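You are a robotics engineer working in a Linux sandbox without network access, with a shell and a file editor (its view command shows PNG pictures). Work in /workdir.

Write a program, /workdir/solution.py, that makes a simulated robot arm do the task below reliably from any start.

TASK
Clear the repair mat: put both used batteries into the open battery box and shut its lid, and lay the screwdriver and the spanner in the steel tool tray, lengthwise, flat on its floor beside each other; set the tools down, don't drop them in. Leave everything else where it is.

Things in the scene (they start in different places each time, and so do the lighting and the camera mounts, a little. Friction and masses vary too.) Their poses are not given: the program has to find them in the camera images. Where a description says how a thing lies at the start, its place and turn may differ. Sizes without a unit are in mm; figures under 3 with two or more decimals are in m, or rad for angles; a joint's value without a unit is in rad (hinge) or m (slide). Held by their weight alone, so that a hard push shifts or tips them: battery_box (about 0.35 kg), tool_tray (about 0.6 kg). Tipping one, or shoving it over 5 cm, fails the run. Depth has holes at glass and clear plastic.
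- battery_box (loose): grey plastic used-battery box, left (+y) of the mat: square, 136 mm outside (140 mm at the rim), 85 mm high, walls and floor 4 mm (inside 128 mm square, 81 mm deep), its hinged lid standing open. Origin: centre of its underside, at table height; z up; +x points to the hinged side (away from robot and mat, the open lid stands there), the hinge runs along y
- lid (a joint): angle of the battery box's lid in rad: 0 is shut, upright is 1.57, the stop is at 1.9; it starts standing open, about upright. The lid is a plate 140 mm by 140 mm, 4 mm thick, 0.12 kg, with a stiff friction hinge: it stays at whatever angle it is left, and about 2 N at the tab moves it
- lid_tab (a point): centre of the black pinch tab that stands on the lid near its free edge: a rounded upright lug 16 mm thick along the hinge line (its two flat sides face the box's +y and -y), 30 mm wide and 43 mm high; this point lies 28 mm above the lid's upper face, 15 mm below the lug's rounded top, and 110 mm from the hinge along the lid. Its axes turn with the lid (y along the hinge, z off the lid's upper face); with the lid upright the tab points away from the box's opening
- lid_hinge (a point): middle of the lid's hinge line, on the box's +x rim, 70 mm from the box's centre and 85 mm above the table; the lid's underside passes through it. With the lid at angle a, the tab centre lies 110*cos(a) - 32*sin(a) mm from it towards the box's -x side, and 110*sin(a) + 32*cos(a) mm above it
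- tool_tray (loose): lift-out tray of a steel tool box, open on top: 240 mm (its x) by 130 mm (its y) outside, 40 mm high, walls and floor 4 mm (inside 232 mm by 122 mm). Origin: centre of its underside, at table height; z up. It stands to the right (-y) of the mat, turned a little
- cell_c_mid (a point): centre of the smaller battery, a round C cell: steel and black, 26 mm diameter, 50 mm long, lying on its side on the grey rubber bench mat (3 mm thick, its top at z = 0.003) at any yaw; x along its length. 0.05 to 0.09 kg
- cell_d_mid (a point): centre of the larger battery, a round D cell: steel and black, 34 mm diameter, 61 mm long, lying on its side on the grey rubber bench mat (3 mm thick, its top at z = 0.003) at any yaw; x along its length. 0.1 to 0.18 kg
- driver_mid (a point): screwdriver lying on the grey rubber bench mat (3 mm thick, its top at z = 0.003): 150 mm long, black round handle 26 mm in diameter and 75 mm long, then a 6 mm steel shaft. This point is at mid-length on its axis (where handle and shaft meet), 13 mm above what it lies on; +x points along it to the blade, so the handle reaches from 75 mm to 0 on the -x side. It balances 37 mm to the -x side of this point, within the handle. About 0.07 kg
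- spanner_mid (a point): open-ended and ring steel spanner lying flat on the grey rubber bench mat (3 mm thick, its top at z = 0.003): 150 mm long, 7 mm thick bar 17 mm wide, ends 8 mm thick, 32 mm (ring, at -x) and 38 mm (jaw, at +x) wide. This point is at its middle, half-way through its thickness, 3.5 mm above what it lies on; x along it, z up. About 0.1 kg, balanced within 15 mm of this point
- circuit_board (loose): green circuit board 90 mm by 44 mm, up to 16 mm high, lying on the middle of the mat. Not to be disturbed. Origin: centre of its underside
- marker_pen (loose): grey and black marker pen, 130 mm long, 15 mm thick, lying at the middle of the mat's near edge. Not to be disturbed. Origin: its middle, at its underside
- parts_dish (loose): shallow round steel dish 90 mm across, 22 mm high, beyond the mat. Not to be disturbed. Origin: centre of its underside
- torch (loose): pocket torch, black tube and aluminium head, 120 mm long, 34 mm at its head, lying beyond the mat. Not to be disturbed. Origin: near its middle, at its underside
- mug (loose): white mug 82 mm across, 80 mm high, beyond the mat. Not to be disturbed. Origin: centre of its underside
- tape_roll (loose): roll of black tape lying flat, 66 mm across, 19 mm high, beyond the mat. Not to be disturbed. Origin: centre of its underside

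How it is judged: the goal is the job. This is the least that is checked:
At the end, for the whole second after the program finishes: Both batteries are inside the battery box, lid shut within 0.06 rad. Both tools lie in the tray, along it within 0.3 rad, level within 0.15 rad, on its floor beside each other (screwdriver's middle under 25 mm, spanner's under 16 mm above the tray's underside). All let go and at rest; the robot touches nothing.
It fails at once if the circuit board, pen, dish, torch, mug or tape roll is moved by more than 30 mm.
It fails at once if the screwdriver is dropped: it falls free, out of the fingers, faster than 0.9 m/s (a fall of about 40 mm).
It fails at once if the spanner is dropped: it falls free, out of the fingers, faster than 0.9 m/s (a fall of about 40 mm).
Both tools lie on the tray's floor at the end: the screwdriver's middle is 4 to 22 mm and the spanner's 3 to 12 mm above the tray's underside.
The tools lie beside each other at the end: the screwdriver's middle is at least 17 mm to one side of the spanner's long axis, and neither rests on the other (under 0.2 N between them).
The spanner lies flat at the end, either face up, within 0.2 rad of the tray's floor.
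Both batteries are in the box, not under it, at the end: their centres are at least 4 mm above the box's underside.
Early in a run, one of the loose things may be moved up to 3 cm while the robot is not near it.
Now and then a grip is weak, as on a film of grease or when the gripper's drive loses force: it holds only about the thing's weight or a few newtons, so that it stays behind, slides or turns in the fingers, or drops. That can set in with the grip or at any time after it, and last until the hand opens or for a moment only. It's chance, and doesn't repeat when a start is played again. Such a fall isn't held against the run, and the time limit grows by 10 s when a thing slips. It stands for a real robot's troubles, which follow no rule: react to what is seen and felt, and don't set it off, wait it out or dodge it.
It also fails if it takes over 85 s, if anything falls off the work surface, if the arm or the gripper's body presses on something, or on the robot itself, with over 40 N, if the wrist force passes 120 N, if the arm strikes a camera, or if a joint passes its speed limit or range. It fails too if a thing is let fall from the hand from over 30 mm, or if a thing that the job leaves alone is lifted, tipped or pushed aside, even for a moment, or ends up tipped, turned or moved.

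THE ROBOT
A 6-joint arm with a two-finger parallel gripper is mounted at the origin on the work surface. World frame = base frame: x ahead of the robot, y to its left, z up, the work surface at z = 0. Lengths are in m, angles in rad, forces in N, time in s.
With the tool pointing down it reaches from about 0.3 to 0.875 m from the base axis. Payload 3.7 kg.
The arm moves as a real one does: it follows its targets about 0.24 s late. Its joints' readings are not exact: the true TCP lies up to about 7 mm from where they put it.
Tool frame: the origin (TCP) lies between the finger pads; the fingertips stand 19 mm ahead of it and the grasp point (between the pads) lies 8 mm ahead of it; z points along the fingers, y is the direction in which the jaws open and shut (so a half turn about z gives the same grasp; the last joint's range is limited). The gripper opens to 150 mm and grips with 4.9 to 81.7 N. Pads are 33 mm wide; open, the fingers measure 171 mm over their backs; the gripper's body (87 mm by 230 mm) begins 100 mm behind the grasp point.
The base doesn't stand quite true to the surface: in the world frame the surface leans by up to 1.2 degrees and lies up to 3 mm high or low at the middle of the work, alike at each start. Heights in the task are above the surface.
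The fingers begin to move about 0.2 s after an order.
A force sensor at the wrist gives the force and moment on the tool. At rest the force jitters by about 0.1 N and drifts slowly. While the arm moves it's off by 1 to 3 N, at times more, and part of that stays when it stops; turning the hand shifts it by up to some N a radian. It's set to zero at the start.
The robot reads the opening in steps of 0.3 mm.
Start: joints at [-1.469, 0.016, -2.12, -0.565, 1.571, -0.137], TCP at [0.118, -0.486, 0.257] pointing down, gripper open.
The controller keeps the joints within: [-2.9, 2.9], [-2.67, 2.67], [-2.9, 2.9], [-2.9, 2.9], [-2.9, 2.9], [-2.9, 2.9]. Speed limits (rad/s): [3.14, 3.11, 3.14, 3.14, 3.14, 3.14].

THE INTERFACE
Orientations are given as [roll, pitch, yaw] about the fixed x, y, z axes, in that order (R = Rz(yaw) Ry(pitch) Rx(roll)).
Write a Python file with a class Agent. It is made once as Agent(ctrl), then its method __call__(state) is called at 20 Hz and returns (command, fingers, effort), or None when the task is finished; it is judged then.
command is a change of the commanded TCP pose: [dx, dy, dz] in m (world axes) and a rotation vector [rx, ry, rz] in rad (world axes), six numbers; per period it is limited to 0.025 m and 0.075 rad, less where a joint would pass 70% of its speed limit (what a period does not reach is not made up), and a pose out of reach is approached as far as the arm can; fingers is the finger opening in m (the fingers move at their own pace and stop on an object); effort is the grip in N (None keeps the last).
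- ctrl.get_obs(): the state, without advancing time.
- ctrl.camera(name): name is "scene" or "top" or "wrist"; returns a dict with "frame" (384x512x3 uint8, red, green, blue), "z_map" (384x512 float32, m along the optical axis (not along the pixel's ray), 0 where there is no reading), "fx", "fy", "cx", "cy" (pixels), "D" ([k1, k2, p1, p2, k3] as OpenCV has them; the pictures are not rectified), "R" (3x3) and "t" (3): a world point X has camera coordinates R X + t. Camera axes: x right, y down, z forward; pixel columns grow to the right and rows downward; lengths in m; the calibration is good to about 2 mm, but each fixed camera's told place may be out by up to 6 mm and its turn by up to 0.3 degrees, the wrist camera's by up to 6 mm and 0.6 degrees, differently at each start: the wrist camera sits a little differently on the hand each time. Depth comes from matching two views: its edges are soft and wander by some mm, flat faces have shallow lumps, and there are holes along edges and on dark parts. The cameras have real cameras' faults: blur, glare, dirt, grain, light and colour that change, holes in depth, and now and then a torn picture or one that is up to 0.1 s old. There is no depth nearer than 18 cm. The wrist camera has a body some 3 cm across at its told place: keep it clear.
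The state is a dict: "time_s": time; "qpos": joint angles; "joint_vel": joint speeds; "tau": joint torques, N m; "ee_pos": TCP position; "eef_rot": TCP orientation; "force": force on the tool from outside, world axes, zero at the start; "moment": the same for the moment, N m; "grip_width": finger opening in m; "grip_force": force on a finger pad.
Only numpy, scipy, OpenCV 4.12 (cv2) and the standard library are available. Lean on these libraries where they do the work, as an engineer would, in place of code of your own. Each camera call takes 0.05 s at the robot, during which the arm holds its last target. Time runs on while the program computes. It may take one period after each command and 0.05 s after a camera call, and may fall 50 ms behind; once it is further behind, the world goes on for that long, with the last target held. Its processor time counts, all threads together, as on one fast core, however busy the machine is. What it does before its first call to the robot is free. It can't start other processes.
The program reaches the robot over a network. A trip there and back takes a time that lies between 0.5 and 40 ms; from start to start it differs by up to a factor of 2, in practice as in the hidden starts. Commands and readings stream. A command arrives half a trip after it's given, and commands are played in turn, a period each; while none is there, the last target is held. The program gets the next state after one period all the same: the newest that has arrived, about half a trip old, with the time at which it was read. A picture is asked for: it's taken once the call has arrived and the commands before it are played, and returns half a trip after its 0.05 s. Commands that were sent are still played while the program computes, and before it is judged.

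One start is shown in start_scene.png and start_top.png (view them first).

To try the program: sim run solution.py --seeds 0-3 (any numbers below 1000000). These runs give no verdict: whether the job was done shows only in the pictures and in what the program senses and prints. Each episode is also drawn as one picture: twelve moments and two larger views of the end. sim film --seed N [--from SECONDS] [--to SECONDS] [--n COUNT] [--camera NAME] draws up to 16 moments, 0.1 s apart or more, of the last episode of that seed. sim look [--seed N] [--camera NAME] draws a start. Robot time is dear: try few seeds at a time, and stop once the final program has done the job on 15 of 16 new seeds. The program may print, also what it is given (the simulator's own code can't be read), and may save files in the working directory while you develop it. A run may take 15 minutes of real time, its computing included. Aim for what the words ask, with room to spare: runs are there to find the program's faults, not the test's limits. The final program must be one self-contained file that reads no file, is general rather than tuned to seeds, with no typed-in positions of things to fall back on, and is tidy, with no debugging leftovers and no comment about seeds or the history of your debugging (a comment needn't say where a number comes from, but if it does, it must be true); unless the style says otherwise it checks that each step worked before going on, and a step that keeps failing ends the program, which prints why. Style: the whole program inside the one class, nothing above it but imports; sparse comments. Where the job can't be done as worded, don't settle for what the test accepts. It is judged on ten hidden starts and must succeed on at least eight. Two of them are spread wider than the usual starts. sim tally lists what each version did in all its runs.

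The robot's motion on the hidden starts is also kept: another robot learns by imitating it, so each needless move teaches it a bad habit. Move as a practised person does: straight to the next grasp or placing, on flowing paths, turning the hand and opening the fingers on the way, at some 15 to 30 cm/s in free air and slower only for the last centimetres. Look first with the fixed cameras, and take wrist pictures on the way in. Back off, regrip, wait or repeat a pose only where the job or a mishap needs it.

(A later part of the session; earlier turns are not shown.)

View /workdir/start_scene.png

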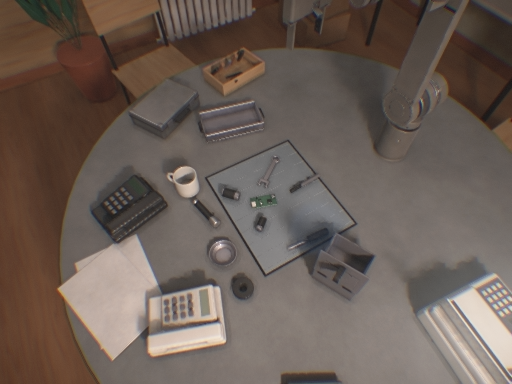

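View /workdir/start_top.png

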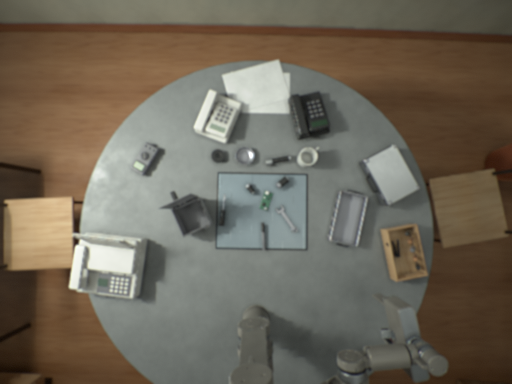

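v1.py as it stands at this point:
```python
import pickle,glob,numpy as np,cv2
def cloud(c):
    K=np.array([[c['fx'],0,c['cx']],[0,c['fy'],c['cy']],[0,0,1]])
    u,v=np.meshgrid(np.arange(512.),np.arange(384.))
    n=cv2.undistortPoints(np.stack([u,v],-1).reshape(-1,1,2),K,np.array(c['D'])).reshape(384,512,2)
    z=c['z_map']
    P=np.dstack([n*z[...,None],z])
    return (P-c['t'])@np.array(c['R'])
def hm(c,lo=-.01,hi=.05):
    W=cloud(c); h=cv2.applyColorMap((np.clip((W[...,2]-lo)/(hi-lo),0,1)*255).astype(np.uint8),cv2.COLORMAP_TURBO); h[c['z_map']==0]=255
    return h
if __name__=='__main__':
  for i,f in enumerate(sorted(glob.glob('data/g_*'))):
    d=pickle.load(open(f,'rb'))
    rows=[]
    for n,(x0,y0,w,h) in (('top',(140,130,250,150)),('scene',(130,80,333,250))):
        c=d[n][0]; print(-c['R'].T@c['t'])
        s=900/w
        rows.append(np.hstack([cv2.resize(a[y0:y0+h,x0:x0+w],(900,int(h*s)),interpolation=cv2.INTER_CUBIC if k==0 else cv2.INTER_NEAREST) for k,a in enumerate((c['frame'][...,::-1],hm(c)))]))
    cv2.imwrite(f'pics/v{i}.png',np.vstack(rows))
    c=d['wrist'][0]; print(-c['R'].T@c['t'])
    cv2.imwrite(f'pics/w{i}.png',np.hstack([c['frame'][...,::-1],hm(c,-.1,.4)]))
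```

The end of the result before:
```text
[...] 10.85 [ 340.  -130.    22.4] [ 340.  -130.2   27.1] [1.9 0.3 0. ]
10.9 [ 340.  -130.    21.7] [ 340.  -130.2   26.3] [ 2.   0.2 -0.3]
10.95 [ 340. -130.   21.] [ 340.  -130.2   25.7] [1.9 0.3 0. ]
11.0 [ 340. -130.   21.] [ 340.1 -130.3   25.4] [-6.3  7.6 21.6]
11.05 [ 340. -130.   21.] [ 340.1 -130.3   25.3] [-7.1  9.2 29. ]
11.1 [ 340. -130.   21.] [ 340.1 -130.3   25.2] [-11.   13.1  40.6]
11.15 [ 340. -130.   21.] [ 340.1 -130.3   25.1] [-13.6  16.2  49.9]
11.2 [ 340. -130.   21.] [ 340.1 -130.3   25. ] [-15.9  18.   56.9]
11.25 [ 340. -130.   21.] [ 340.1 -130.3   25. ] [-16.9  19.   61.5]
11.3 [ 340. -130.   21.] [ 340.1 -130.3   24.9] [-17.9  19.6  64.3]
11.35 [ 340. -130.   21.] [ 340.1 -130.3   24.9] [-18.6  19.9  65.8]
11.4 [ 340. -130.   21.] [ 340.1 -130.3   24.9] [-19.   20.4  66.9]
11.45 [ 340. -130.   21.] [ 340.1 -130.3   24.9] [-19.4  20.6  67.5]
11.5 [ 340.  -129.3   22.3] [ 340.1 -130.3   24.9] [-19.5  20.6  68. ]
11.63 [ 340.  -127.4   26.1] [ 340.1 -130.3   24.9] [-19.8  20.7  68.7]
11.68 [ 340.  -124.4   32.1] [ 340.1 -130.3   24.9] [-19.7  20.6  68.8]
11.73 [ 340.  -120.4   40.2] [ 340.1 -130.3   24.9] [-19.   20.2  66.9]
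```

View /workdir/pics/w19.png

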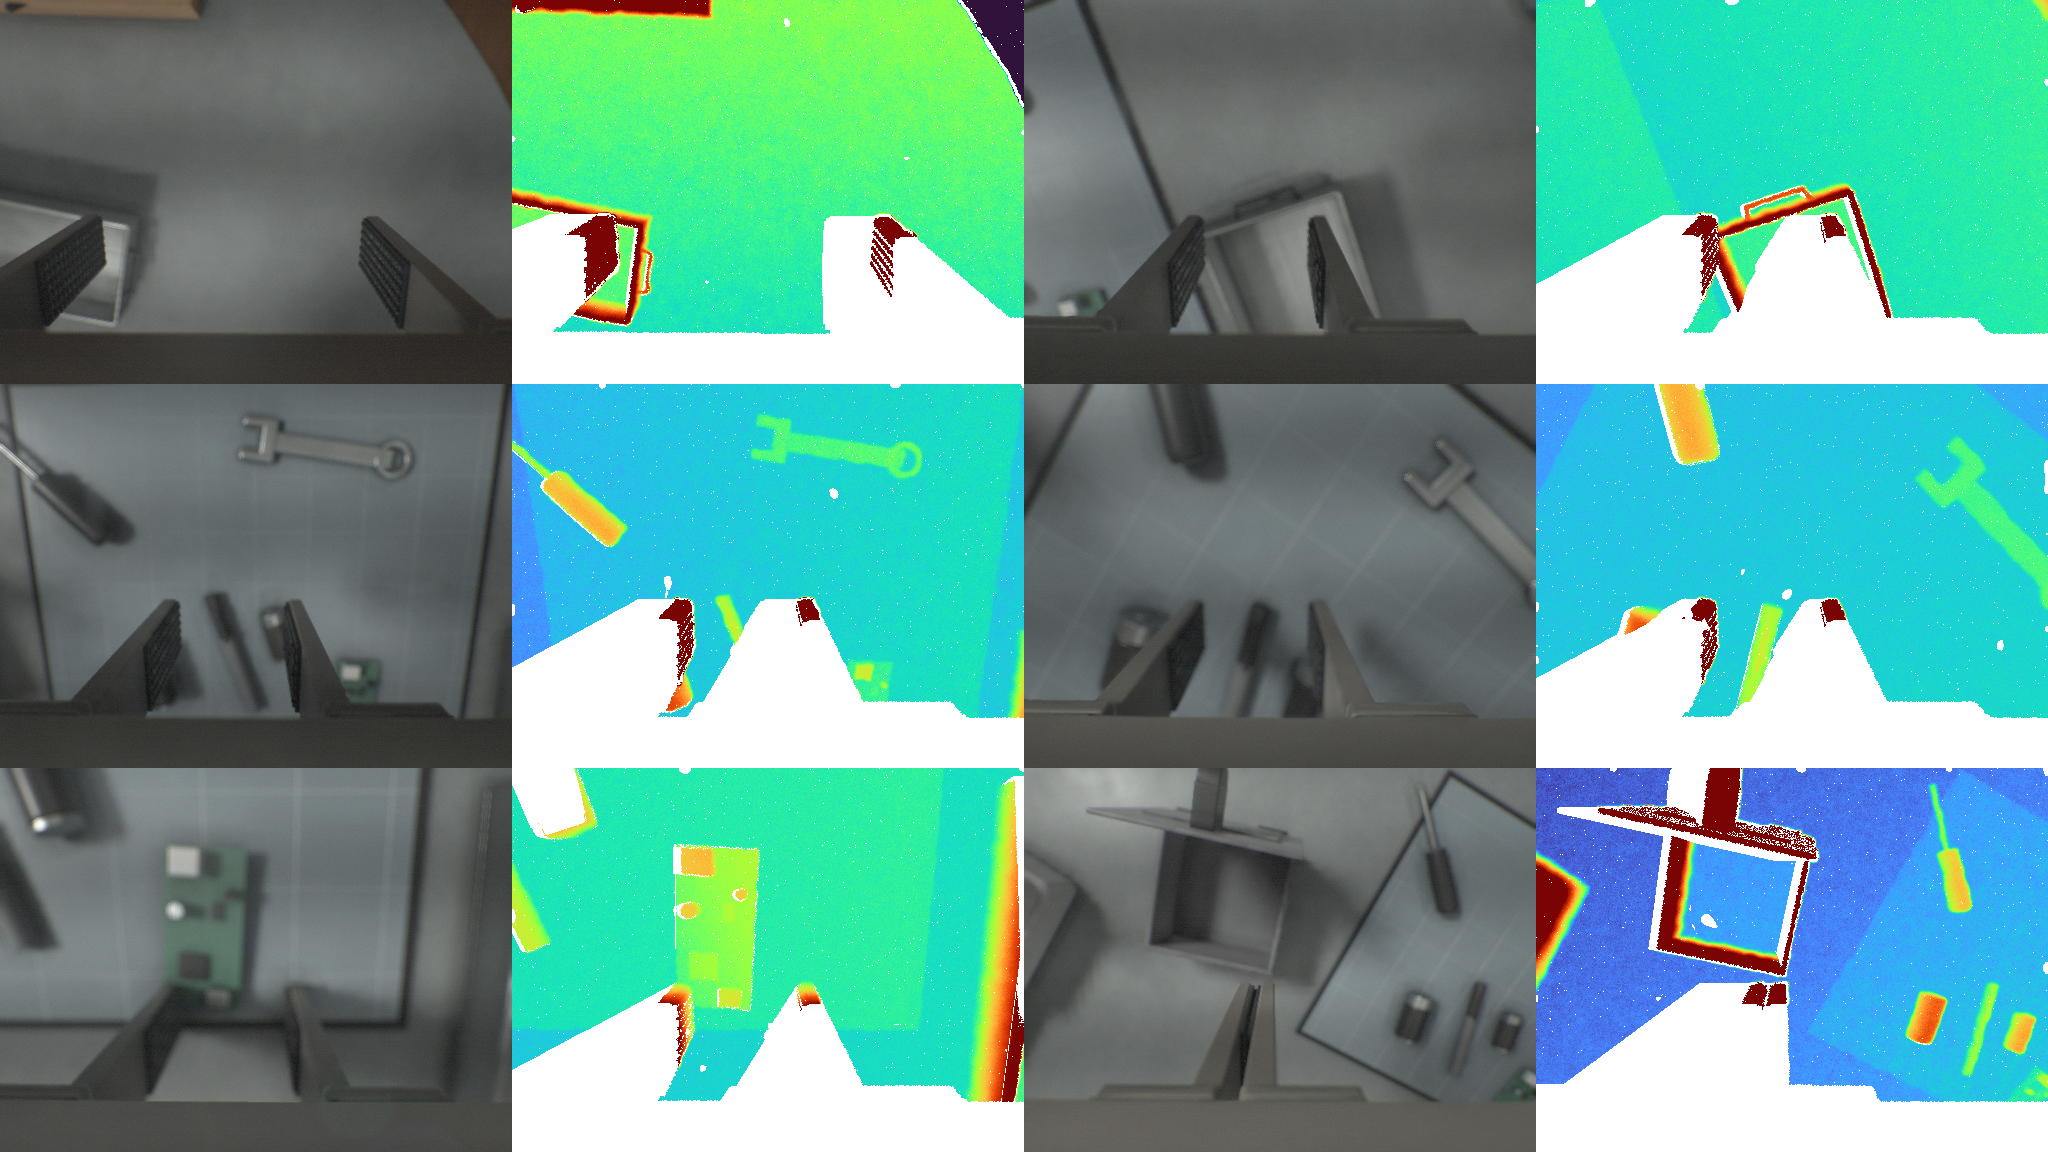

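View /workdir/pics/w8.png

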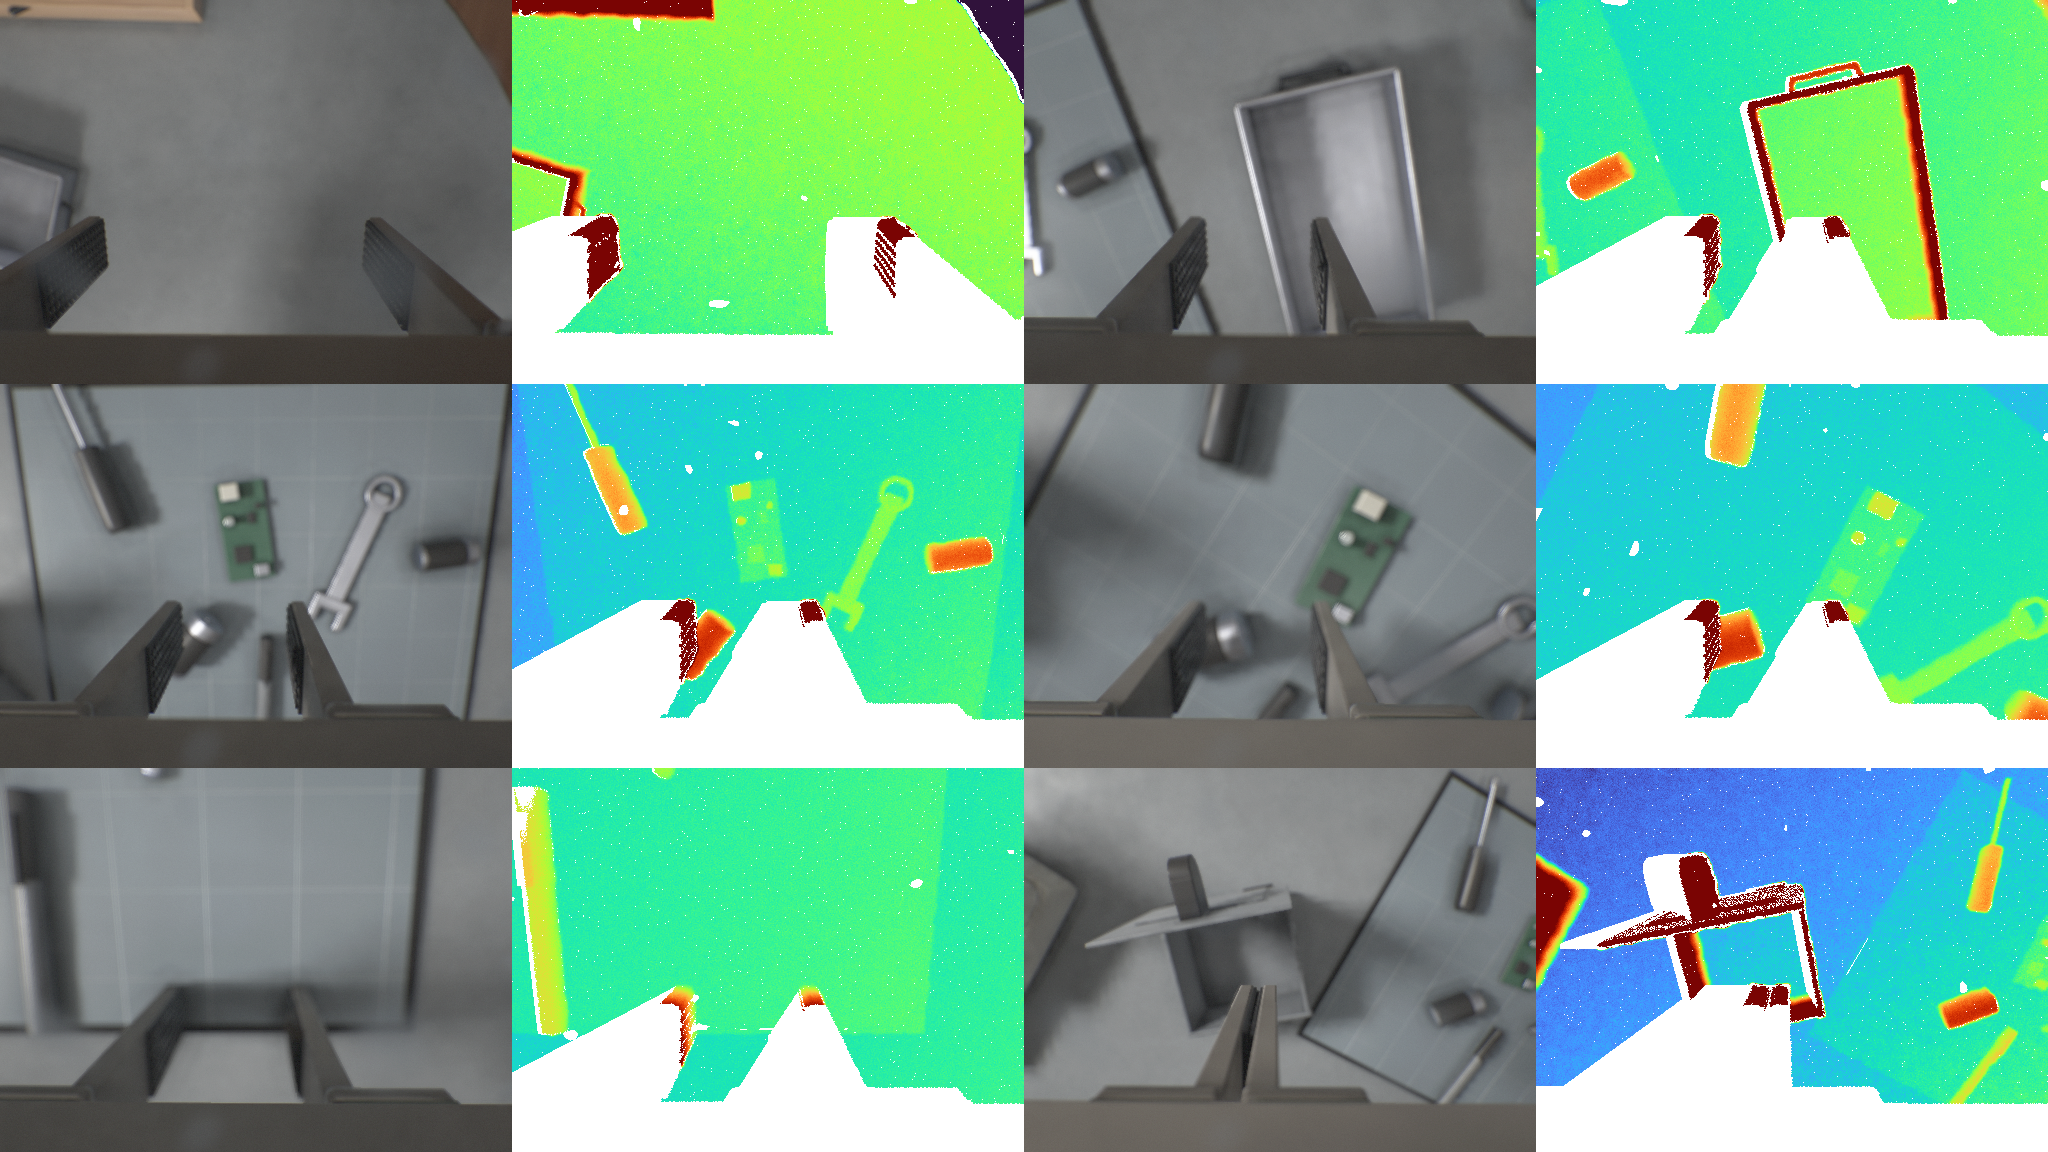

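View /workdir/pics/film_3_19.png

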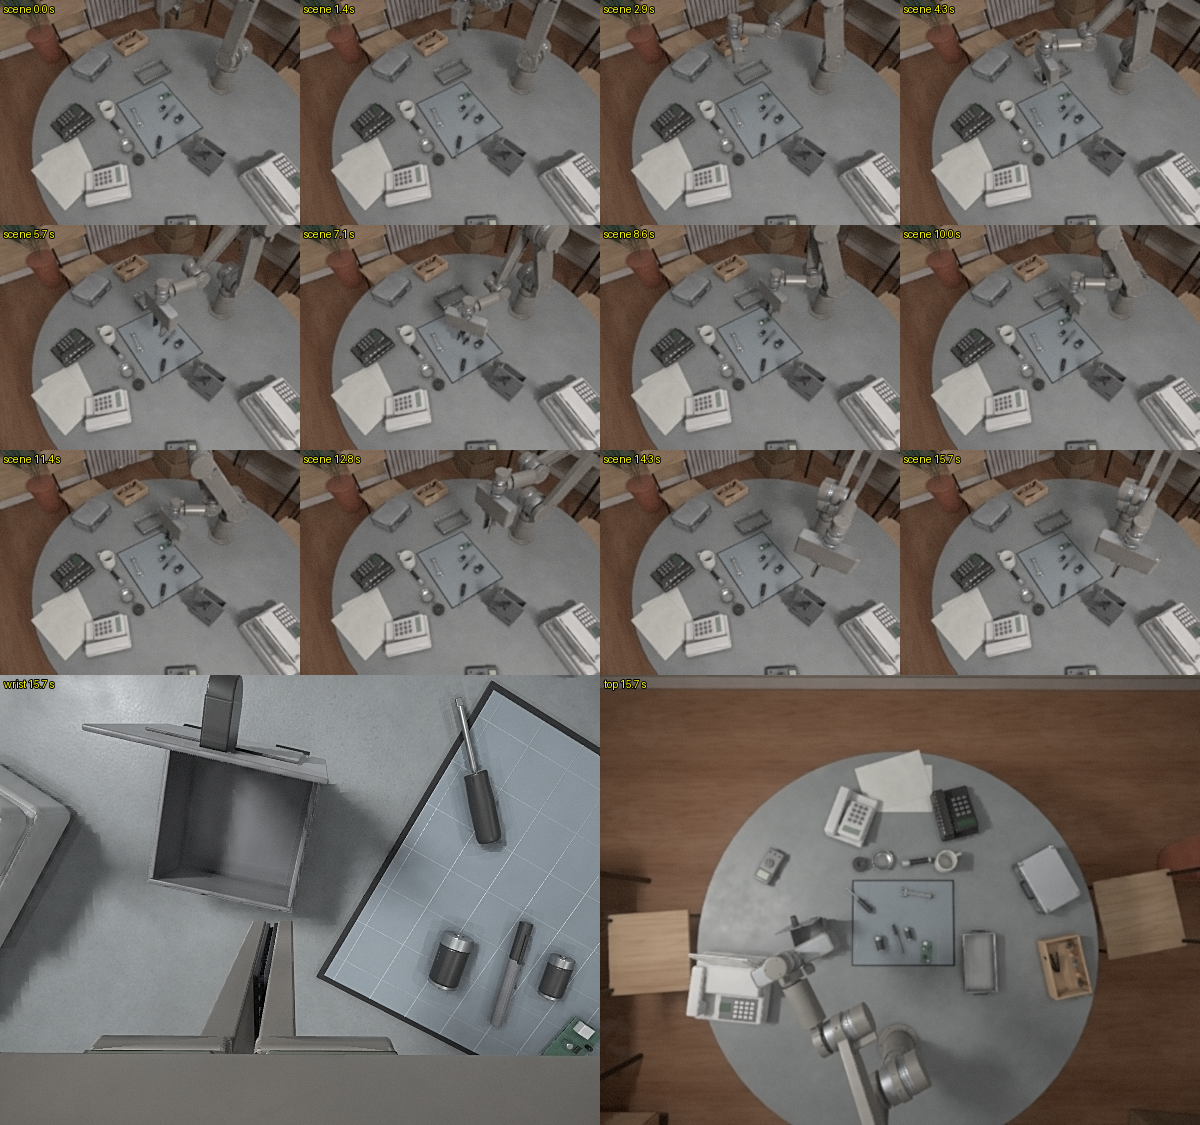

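```bash
cd /workdir; cat > v3.py <<'E'
from v1 import *
from scipy.spatial.transform import Rotation as Ro
np.set_printoptions(precision=1,suppress=True,linewidth=150)
def plane(P):
    A=np.c_[P[:,:2],np.ones(len(P))]; m=np.abs(P[:,2]-np.median(P[:,2]))<.012
    for t in (.004,.002,.0012,.001):
        k=np.linalg.lstsq(A[m],P[m,2],rcond=None)[0]; m=np.abs(A@k-P[:,2])<t
    return k
rows=[]
for f in ['p19','p11','p8','g_1799187631671','g_1799187631673']:
    d=pickle.load(open(f'data/{f}.pkl','rb'))
    for c in d['wrist']:
        st=c.get('a',d['st']);R=Ro.from_euler('xyz',st['eef_rot']).as_matrix()
        W=cloud(c); T=(W-st['ee_pos'])@R*1000
        tag=c.get('tag','start')
        k=plane(W[(c['z_map']>0)&(abs(W[...,2])<.04)][::7])
        m=(c['z_map']>0)&(T[...,2]<30)&(abs(T[...,0])<30)
        o=[]
        if tag in('start','tray','mat','box'):
          for sg in(-1,1):
            P=T[m&(T[...,1]*sg>0)]; F=P[P[:,0]>np.percentile(P[:,0],95)-2.5]
            o+=[np.array([np.median(F[:,0]),np.mean(np.percentile(F[:,1],[5,95]))-sg*st['grip_width']*500,np.percentile(F[:,2],97)])]
        print(f,tag,k*1000,'z@touch %.1f z@mid %.1f'%(k@[.34,-.13,1]*1000,k@[.55,0,1]*1000),*o)
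        if tag=='start':
            im=np.zeros((300,1500,3),np.uint8); P=T[m]
            for j,sg in enumerate((-1,1)):
                Q=P[P[:,1]*sg>0]-[0,75*sg,0]
                for n,(a,b) in enumerate(((1,2),(0,2),(1,0))):
                    ox=125+250*(3*j+n)
                    for g in range(-20,21,10): cv2.line(im,(ox+g*5,0),(ox+g*5,299),(60,60,60+100*(g==0)));cv2.line(im,(ox-120,150+g*5),(ox+120,150+g*5),(60,60,60+100*(g==0)))
                    im[np.clip(150+Q[:,b]*5,0,299).astype(int),np.clip(ox+Q[:,a]*5,0,1499).astype(int)]=255
            fr=c['frame'][200:300,:,::-1]; fr=np.hstack([fr[:,60:140],fr[:,340:420]])
            rows.append(np.hstack([im,cv2.resize(fr,None,fx=3,fy=3)]))
cv2.imwrite('pics/f.png',np.vstack(rows))
E
python3 v3.py
```

View /workdir/pics/f.png

```text
p19 start [  1.7 -19.1  -0.5] z@touch 2.6 z@mid 0.4 [16.3 -8.8 15.3] [15.2  1.1 16.4]
p19 mov [ 1.1 -8.3  3.4] z@touch 4.8 z@mid 4.0
p19 tray [-0.1 -4.3  4.2] z@touch 4.8 z@mid 4.2 [16.3 -8.8 15.1] [15.7  1.4 15.2]
p19 mov [-2.4 -1.4  5.8] z@touch 5.1 z@mid 4.5
p19 mat [ -0.7 -10.8   2.4] z@touch 3.6 z@mid 2.0 [16.1 -8.9 15.6] [15.8  1.  16.8]
p19 mov [-1.6 -9.5  2.9] z@touch 3.6 z@mid 2.0
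p19 low [-3.3 -7.6  3.8] z@touch 3.7 z@mid 2.0
p19 pre [11.1 -5.2  0.7] z@touch 5.2 z@mid 6.8
p19 touch [12.1 -3.9  0.5] z@touch 5.1 z@mid 7.1
p19 box [ -4.6 -16.7   2.5] z@touch 3.1 z@mid -0.0 [16.  -6.9 14.6] [15.8  2.9 17.8]
p11 start [ -9.  -13.2   1.8] z@touch 0.5 z@mid -3.1 [12.2 -3.5 17.6] [12.1  5.8 16.1]
p11 mov [-10.4 -10.8   4.5] z@touch 2.4 z@mid -1.2
p11 tray [-11.6 -10.7   5.7] z@touch 3.1 z@mid -0.7 [12.2 -3.9 17.3] [12.1  6.4 17.7]
p11 mov [-19.  -10.6  10.4] z@touch 5.3 z@mid -0.0
p11 mat [ -8.8 -20.5   4.6] z@touch 4.2 z@mid -0.3 [12.3 -4.  17.5] [12.3  6.4 17.4]
p11 mov [ -7.2 -20.6   3.9] z@touch 4.1 z@mid -0.1
p11 low [ -4.9 -20.1   2.9] z@touch 3.8 z@mid 0.2
p11 pre [ 1.7 -9.1  1. ] z@touch 2.8 z@mid 1.9
p11 touch [ 1.2 -8.4  1.5] z@touch 3.0 z@mid 2.2
p11 box [ -8.3 -29.1   5.4] z@touch 6.4 z@mid 0.9 [12.3 -4.4 16.8] [12.3  6.4 17.1]
p8 start [ -5.7 -12.6   6.5] z@touch 6.2 z@mid 3.4 [15.8 -7.1 13.1] [15.1  1.9 12.3]
p8 mov [-4.8 -8.3  8.5] z@touch 7.9 z@mid 5.8
p8 tray [-10.6  -6.8  11.4] z@touch 8.7 z@mid 5.5 [15.7 -7.5 14.4] [15.7  2.7 12.9]
p8 mov [-18.9  -9.9  15.6] z@touch 10.5 z@mid 5.2
p8 mat [ -8.8 -16.8   9.2] z@touch 8.3 z@mid 4.3 [15.6 -7.6 14.3] [15.8  2.5 12.9]
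p8 mov [ -8.5 -17.1   9. ] z@touch 8.3 z@mid 4.3
p8 low [ -7.1 -17.3   8.2] z@touch 8.1 z@mid 4.4
p8 pre [ 2.5 -6.   5.4] z@touch 7.1 z@mid 6.8
p8 touch [ 2.9 -5.6  5.5] z@touch 7.2 z@mid 7.1
p8 box [-10.1 -26.1  10.5] z@touch 10.4 z@mid 4.9 [15.3 -6.1 12.9] [15.5  3.4 13. ]
g_1799187631671 start [ 7.2 -9.2  6.5] z@touch 10.1 z@mid 10.5 [13.1 -3.9 11.4] [13.8  5.5 13.9]
g_1799187631673 start [ 1.3 -9.8  5.6] z@touch 7.3 z@mid 6.3 [14.1 -9.5 13.7] [14.6 -0.2 16.5]
```

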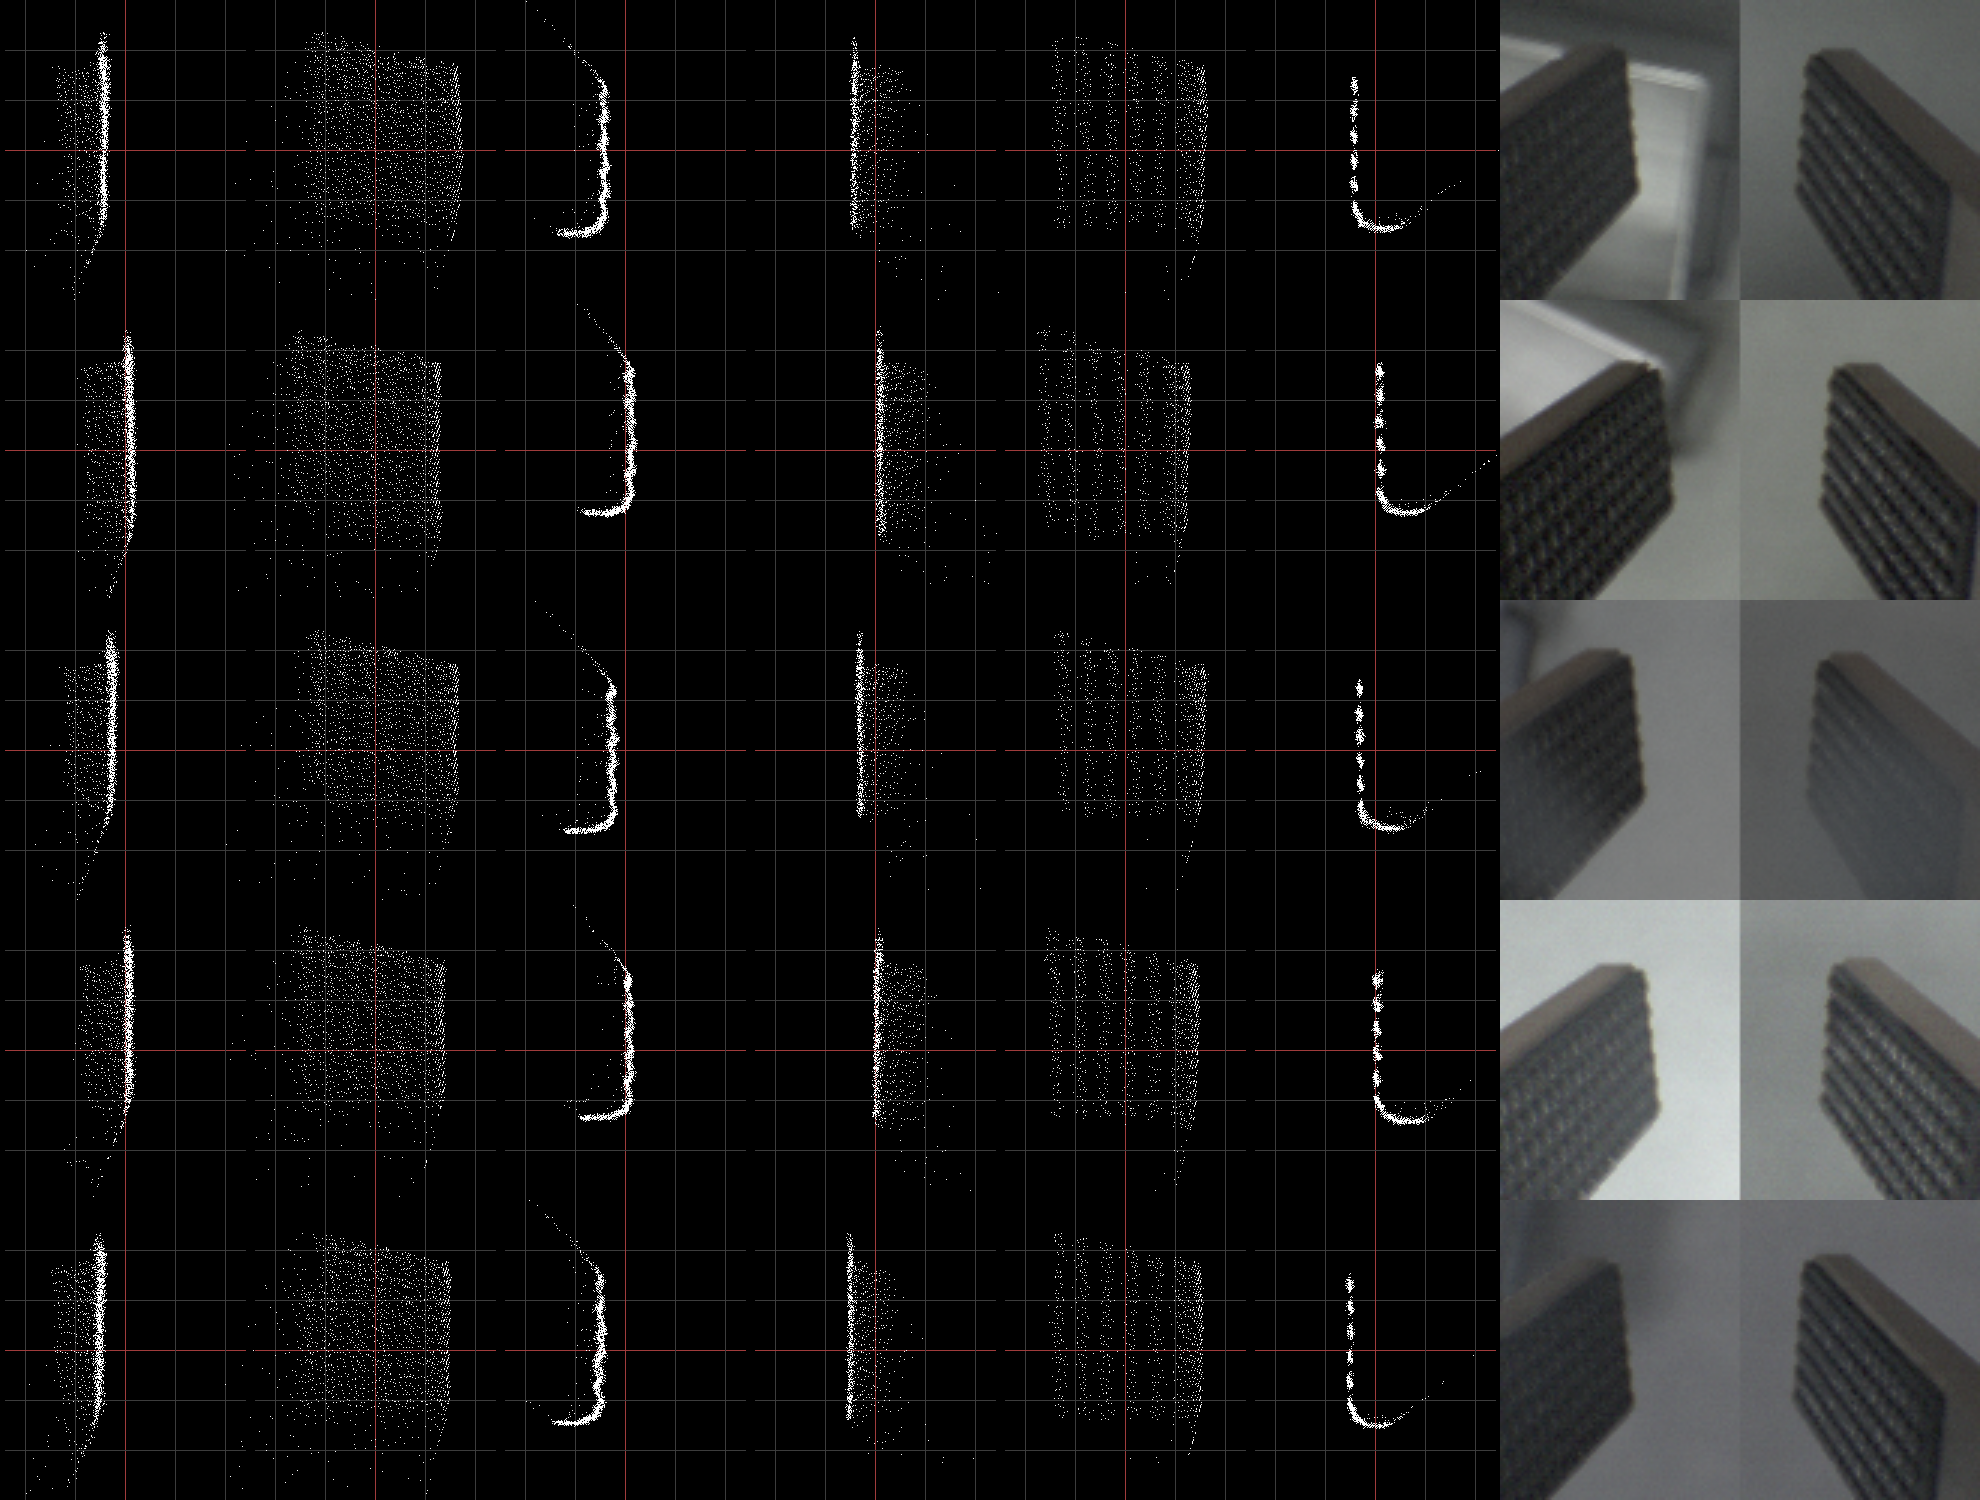

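```bash
cd /workdir; cat > v4.py <<'E'
from v1 import *
from scipy.spatial.transform import Rotation as Ro
from scipy import ndimage as nd
np.set_printoptions(precision=2,suppress=True,linewidth=150)
ims=[]
for f in ['p19','p11','p8','g_1799187631671','g_1799187631673']:
    d=pickle.load(open(f'data/{f}.pkl','rb'))
    c=d['wrist'][0]; st=d['st'];R=Ro.from_euler('xyz',st['eef_rot']).as_matrix()
    T=(cloud(c)-st['ee_pos'])@R; P=T[(c['z_map']>0)&(T[...,2]<.03)&(abs(T[...,0])<.03)]
    K=np.array([[c['fx'],0,c['cx']],[0,c['fy'],c['cy']],[0,0,1]]); o=[]
    for sg in(-1,1):
        Q=P[P[:,1]*sg>0]; y=np.median(Q[abs(Q[:,0])<.009,1]); x=np.median(Q[(abs(Q[:,1]-y-sg*.005)<.002)&(Q[:,0]>0)&(Q[:,2]<.005),0])
        zs=np.arange(.009,.0295,.00025); X,Z=np.meshgrid(x-np.linspace(.005,.027,40),zs)
        W=np.dstack([X,X*0+y,Z]).reshape(-1,3)@R.T+st['ee_pos']
        uv=cv2.projectPoints(W@c['R'].T+c['t'],np.zeros(3),np.zeros(3),K,np.array(c['D']))[0].reshape(*X.shape,2)
        g=nd.map_coordinates(c['frame'][...,1].astype(float),[uv[...,1],uv[...,0]],order=1)
        for gam in (1,2.2):
            e=nd.gaussian_filter1d(g**gam,5,axis=0,order=1); o+=[np.median(zs[e.argmax(0)])]
        o+=[x,y]
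    print(f,np.array(o)*1000)
    row=[]
    for n in('top','scene'):
        zz=np.array([c['z_map'] for c in d[n]]); ok=(zz>0).all(0)
        df=np.where(ok,zz[0]-zz[1],0)[170:250,200:300]; print('  ',n,'diff sd',1.48*np.median(abs(df))*1000,1.48*np.median(abs(cv2.blur(df,(5,5))))*1000)
        c=dict(d[n][0]); c['z_map']=zz.sum(0)/np.maximum((zz>0).sum(0),1); W=cloud(c); P=W[(abs(W[...,2])<.03)&(abs(W[...,0]-.5)<.3)&(abs(W[...,1])<.5)]
        A=np.c_[P[:,:2],np.ones(len(P))]; m=np.ones(len(P),bool)
        for t in (.008,.004,.003,.003): k=np.linalg.lstsq(A[m],P[m,2],rcond=None)[0]; m=np.abs(A@k-P[:,2])<t
        h=W[...,2]-W[...,:2]@k[:2]-k[2]
        h=cv2.applyColorMap((np.clip((h+.005)/.025,0,1)*255).astype(np.uint8),cv2.COLORMAP_TURBO)
        row.append(cv2.resize(h[150:270,190:340] if n=='top' else h[130:290,180:380],(400,320),interpolation=cv2.INTER_NEAREST))
    ims.append(np.vstack(row))
cv2.imwrite('pics/f.png',np.hstack(ims))
L=pickle.load(open('data/p19.pkl','rb'))['log']
for st,p,w in L[::7]: print(round(st['time_s'],2),p*1000,st['ee_pos']*1000,st['qpos'],st['joint_vel'])
E
python3 v4.py
```

View /workdir/pics/f.png

```text
p19 [ 16.    16.5   16.64 -79.13  15.13  15.63  15.72  70.83]
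   top diff sd 3.8860416 1.3992186
   scene diff sd 3.6133695 1.6018939
p11 [ 19.13  19.5   12.55 -73.8   16.25  16.88  12.59  76.09]
   top diff sd 3.8823366 1.4086009
   scene diff sd 3.7711859 1.8021383
p8 [ 14.75  15.25  16.07 -77.58  13.    13.13  15.57  72.03]
   top diff sd 3.8961864 1.4789858
   scene diff sd 3.6826184 1.5776455
g_1799187631671 [ 12.5   12.75  13.36 -74.12  14.13  14.75  14.16  75.41]
   top diff sd 3.766687 1.4406618
   scene diff sd 3.693204 1.446992
g_1799187631673 [ 15.    15.25  14.54 -80.09  15.    15.38  15.11  70.09]
   top diff sd 3.8528728 1.3260496
   scene diff sd 3.5575294 1.4728143
0.0 [ 118.93 -485.35  257.1 ] [ 118.27 -485.64  257.28] [-1.47  0.02 -2.12 -0.56  1.57 -0.14] [ 0.  0.  0. -0.  0.  0.]
0.88 [ 155.89 -469.45  247.17] [ 123.17 -484.27  256.8 ] [-1.46  0.02 -2.12 -0.57  1.57 -0.14] [ 0.12 -0.   -0.06 -0.06  0.   -0.05]
1.23 [ 232.72 -436.39  226.5 ] [ 166.78 -465.65  245.57] [-1.37  0.02 -2.16 -0.61  1.57 -0.17] [ 0.4   0.06 -0.13 -0.18  0.   -0.12]
1.58 [ 326.17 -396.18  201.37] [ 245.21 -432.63  224.6 ] [-1.19  0.06 -2.19 -0.69  1.57 -0.22] [ 0.56  0.2  -0.04 -0.24 -0.   -0.17]
1.93 [ 412.98 -358.84  178.02] [ 336.75 -392.39  199.15] [-0.99  0.16 -2.18 -0.77  1.57 -0.29] [ 0.54  0.32  0.12 -0.2  -0.   -0.2 ]
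2.37 [ 469.87 -334.36  162.72] [ 425.38 -353.19  175.13] [-0.82  0.28 -2.12 -0.83  1.57 -0.36] [ 0.28  0.23  0.17 -0.07  0.   -0.16]
2.72 [ 480. -330.  160.] [ 470.   -334.58  162.77] [-0.74  0.35 -2.06 -0.84  1.57 -0.41] [ 0.13  0.11  0.1  -0.02 -0.   -0.08]
3.07 [ 480. -330.  160.] [ 479.09 -330.72  160.63] [-0.72  0.37 -2.05 -0.85  1.57 -0.42] [ 0.01  0.01  0.01 -0.    0.   -0.01]
3.5 [ 484.9  -289.54  160.  ] [ 480.88 -326.86  159.93] [-0.71  0.37 -2.05 -0.85  1.57 -0.42] [ 0.08 -0.03 -0.08 -0.03  0.01  0.04]
3.85 [ 496.27 -195.78  160.  ] [ 487.16 -276.23  160.13] [-0.64  0.33 -2.12 -0.87  1.57 -0.39] [ 0.35 -0.16 -0.25 -0.1  -0.    0.15]
4.28 [509.07 -90.17 160.  ] [ 500.18 -171.13  160.38] [-0.46  0.27 -2.21 -0.91  1.57 -0.3 ] [ 0.4  -0.09 -0.13 -0.05  0.    0.21]
4.62 [518.28 -14.18 160.  ] [511.27 -79.96 160.33] [-0.29  0.25 -2.24 -0.92  1.57 -0.22] [ 0.49 -0.02 -0.03 -0.01  0.    0.26]
4.97 [520.   0. 160.] [518.33 -13.48 161.07] [-0.16  0.25 -2.24 -0.92  1.57 -0.15] [ 0.19  0.02  0.03 -0.   -0.    0.11]
5.33 [520.   0. 160.] [519.91  -1.51 160.33] [-0.13  0.25 -2.23 -0.92  1.57 -0.13] [0.01 0.   0.01 0.   0.   0.01]
5.76 [514.37   8.45 134.64] [520.26   0.45 158.37] [-0.13  0.26 -2.24 -0.93  1.57 -0.15] [ 0.03  0.07 -0.07 -0.16 -0.   -0.23]
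6.11 [504.32  23.52  89.44] [513.67  10.4  128.35] [-0.11  0.32 -2.29 -1.05  1.57 -0.33] [ 0.07  0.29 -0.21 -0.49  0.   -0.72]
6.54 [500.  30.  70.] [503.53  24.98  84.4 ] [-0.09  0.44 -2.36 -1.23  1.57 -0.59] [ 0.05  0.22 -0.1  -0.33 -0.   -0.46]
6.89 [500.  30.  70.] [500.38  29.43  71.29] [-0.08  0.48 -2.38 -1.29  1.57 -0.67] [ 0.01  0.02 -0.01 -0.05 -0.   -0.06]
7.32 [482.06  12.06  68.88] [499.75  29.7   70.4 ] [-0.08  0.48 -2.38 -1.29  1.57 -0.68] [-0.01  0.   -0.04 -0.04  0.    0.  ]
7.67 [420. -50.  65.] [472.96   2.57  67.89] [-0.14  0.47 -2.46 -1.36  1.57 -0.64] [-0.34 -0.08 -0.43 -0.35 -0.    0.18]
8.02 [ 357.94 -112.06   61.12] [412.02 -59.84  63.87] [-0.31  0.45 -2.64 -1.52  1.57 -0.58] [-0.58  0.   -0.5  -0.51 -0.    0.12]
8.37 [ 340.   -130.     58.13] [ 356.16 -114.82   61.03] [-0.5   0.48 -2.77 -1.68  1.57 -0.56] [-0.38  0.08 -0.23 -0.31  0.    0.02]
8.72 [ 340.  -130.    42.5] [ 341.92 -129.27   55.81] [-0.55  0.53 -2.81 -1.77  1.57 -0.55] [-0.02  0.3  -0.05 -0.34 -0.   -0.  ]
9.07 [ 340. -130.   42.] [ 339.98 -129.68   43.34] [-0.55  0.61 -2.82 -1.86  1.57 -0.55] [-0.    0.08 -0.01 -0.1   0.   -0.  ]
9.5 [ 340.  -130.    39.9] [ 340.18 -130.23   42.49] [-0.55  0.62 -2.82 -1.88  1.57 -0.55] [-0.    0.01 -0.   -0.01 -0.   -0.  ]
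9.85 [ 340. -130.   35.] [ 340.03 -130.16   39.37] [-0.55  0.65 -2.82 -1.9   1.57 -0.55] [-0.    0.1  -0.01 -0.1   0.   -0.01]
10.2 [ 340.  -130.    30.1] [ 340.01 -130.15   34.56] [-0.55  0.68 -2.83 -1.93  1.57 -0.55] [-0.    0.1  -0.01 -0.11 -0.   -0.  ]
10.55 [ 340.  -130.    25.2] [ 340.03 -130.16   29.72] [-0.55  0.72 -2.83 -1.97  1.57 -0.55] [-0.   0.1 -0.  -0.1  0.   0. ]
10.9 [ 340.  -130.    25.2] [ 340.15 -129.91   28.05] [-0.55  0.74 -2.83 -2.01  1.57 -0.55] [ 0.    0.02 -0.01 -0.04 -0.   -0.  ]
11.33 [ 340.   -120.37   44.07] [ 340.16 -129.9    27.99] [-0.55  0.74 -2.83 -2.01  1.57 -0.56] [ 0.   -0.01 -0.    0.01 -0.    0.  ]
11.68 [340.   -73.11 136.71] [ 338.15 -113.66   54.08] [-0.52  0.53 -2.82 -1.77  1.57 -0.51] [ 0.25 -1.41  0.11  1.52  0.    0.25]
12.03 [340.   -20.31 240.19] [344.46 -71.73 141.47] [-0.4  -0.04 -2.7  -1.09  1.57 -0.4 ] [ 0.4  -1.5   0.57  2.04  0.    0.4 ]
12.38 [340.3    1.12 280.  ] [345.22 -23.95 236.47] [-0.27 -0.38 -2.49 -0.54  1.57 -0.27] [ 0.29 -0.48  0.51  0.99  0.    0.29]
12.73 [355.86  59.48 280.  ] [343.31   2.23 269.11] [-0.19 -0.45 -2.4  -0.39  1.57 -0.21] [0.32 0.03 0.09 0.07 0.   0.17]
13.08 [384.28 166.04 280.  ] [360.56  68.18 271.68] [ 0.   -0.37 -2.36 -0.41  1.57 -0.12] [ 0.73  0.38  0.2  -0.18  0.    0.28]
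13.43 [410.55 264.58 280.  ] [389.07 171.78 272.22] [ 0.25 -0.2  -2.25 -0.48  1.57 -0.04] [ 0.65  0.55  0.39 -0.14  0.    0.14]
13.78 [420. 300. 280.] [412.16 262.54 271.5 ] [ 0.43 -0.03 -2.11 -0.51  1.57 -0.02] [ 0.31  0.35  0.32 -0.02  0.    0.01]
14.13 [420. 300. 280.] [419.61 292.69 272.27] [ 0.48  0.02 -2.06 -0.51  1.57 -0.02] [ 0.03  0.03  0.04 -0.   -0.    0.  ]
```

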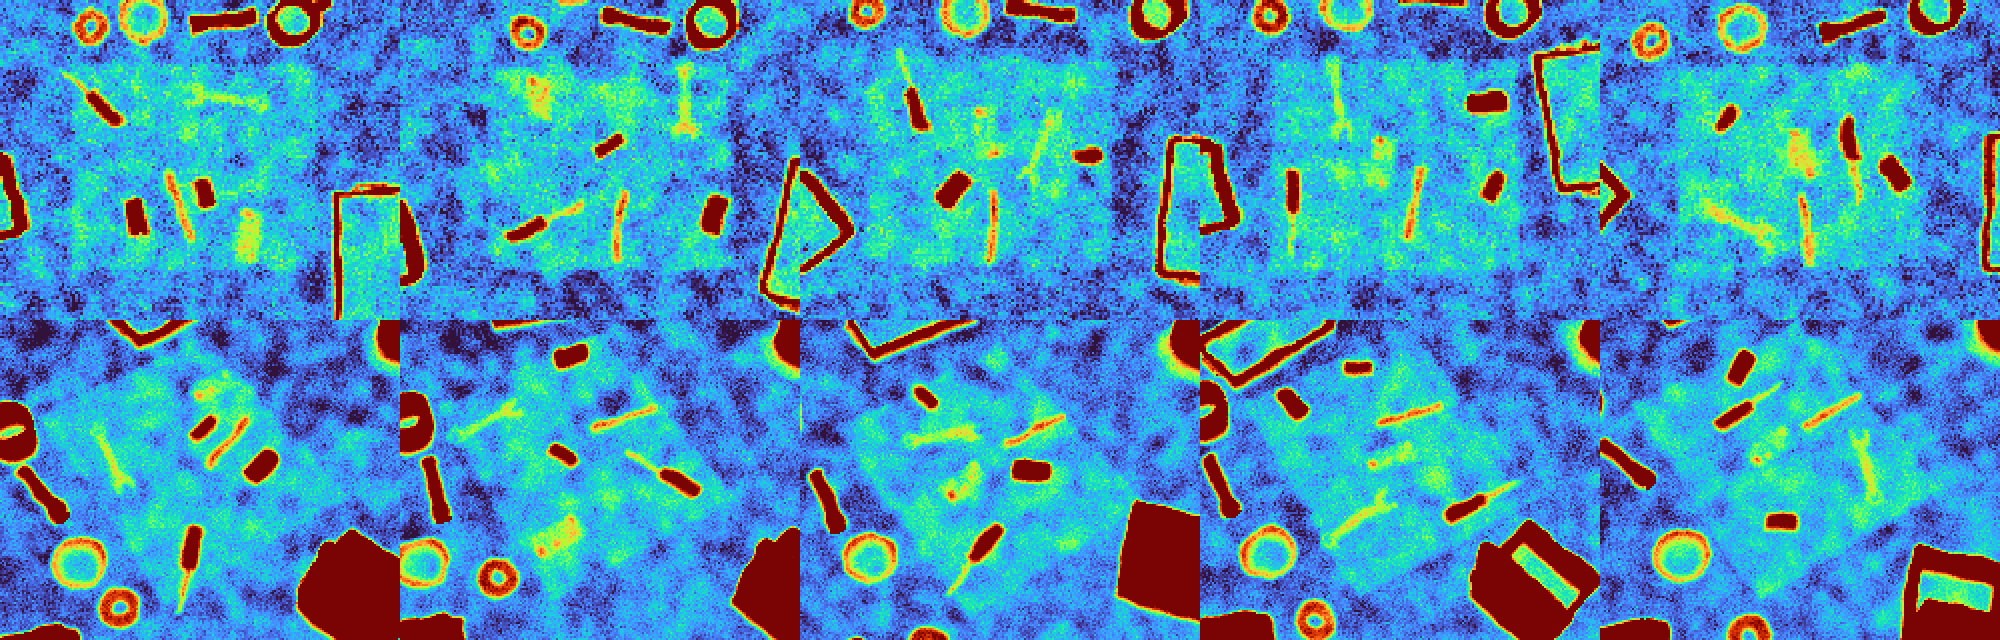

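```bash
cd /workdir; cat > probe2.py <<'E'
import numpy as np, pickle
class Agent:
    def __init__(s, ctrl): s.c=ctrl; s.i=0; s.d={'log':[]}
    def __call__(s, st):
        if s.i==0:
            s.d['st']=st
            for n in ['scene','top','wrist']: s.d[n]=[s.c.camera(n) for _ in range(3)]
        s.i+=1; s.d['log'].append((st,0,0))
        if s.i<20: return [.008,0,0,-.03,0,0],.15,20
        if s.i<40: return [.005,.005,0,.015,.03,.02],.15,20
        if s.i<60: return [0,.005,0,.035,-.03,.02],.15,20
        pickle.dump(s.d,open('/workdir/data/p4.pkl','wb'))
E
sim run probe2.py --seeds 4; cat > kin.py <<'E'
import pickle,numpy as np,itertools
from scipy.spatial.transform import Rotation as Ro
S=[l[0] for f in('p4','p19') for l in pickle.load(open(f'data/{f}.pkl','rb'))['log']]
q=np.array([s['qpos'] for s in S]);p=np.array([s['ee_pos'] for s in S]);R=Ro.from_euler('xyz',[s['eef_rot'] for s in S])
for a,b in itertools.product((1,-1),repeat=2):
    M=Ro.from_euler('z',q[:,:1])*Ro.from_euler('YXZ',np.c_[a*(q[:,1]-q[:,2]+q[:,3]-np.pi/2),b*(q[:,4]-np.pi/2),-q[:,5]])*Ro.from_euler('x',np.pi)
    print(a,b,(M.inv()*R).magnitude().max())
B=Ro.from_euler('z',-q[:,:1]);pl=B.apply(p);z=B.apply(R.as_matrix()[:,:,2]);o=0*q[:,0]
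v=lambda t:np.c_[np.sin(t),o,np.cos(t)]
A=np.stack([v(o),v(q[:,1]),v(q[:,1]-q[:,2]),v(q[:,1]-q[:,2]+q[:,3]),np.c_[o,o+1,o],z],-1).reshape(-1,6)
k=np.linalg.lstsq(A,pl.ravel(),rcond=None)[0];print(k,abs(A@k-pl.ravel()).max())
E
python3 kin.py
```

```text
seed 4: ran (5.08 s)
  peaks (forces smoothed over 0.04 s; joint_speed as a share of its limit): {'wrist_N': 1.24, 'joint_speed': 0.39}
seed 4 drawn, picture: /workdir/pics/film_6_4.png
1 run
1 1 7.798268832631885e-16
1 -1 0.9708893192675899
-1 1 0.9118462610952508
-1 -1 1.0358995697619318
[0.27463 0.41561 0.32682 0.2126  0.06821 0.25776] 9.43689570931383e-16
```

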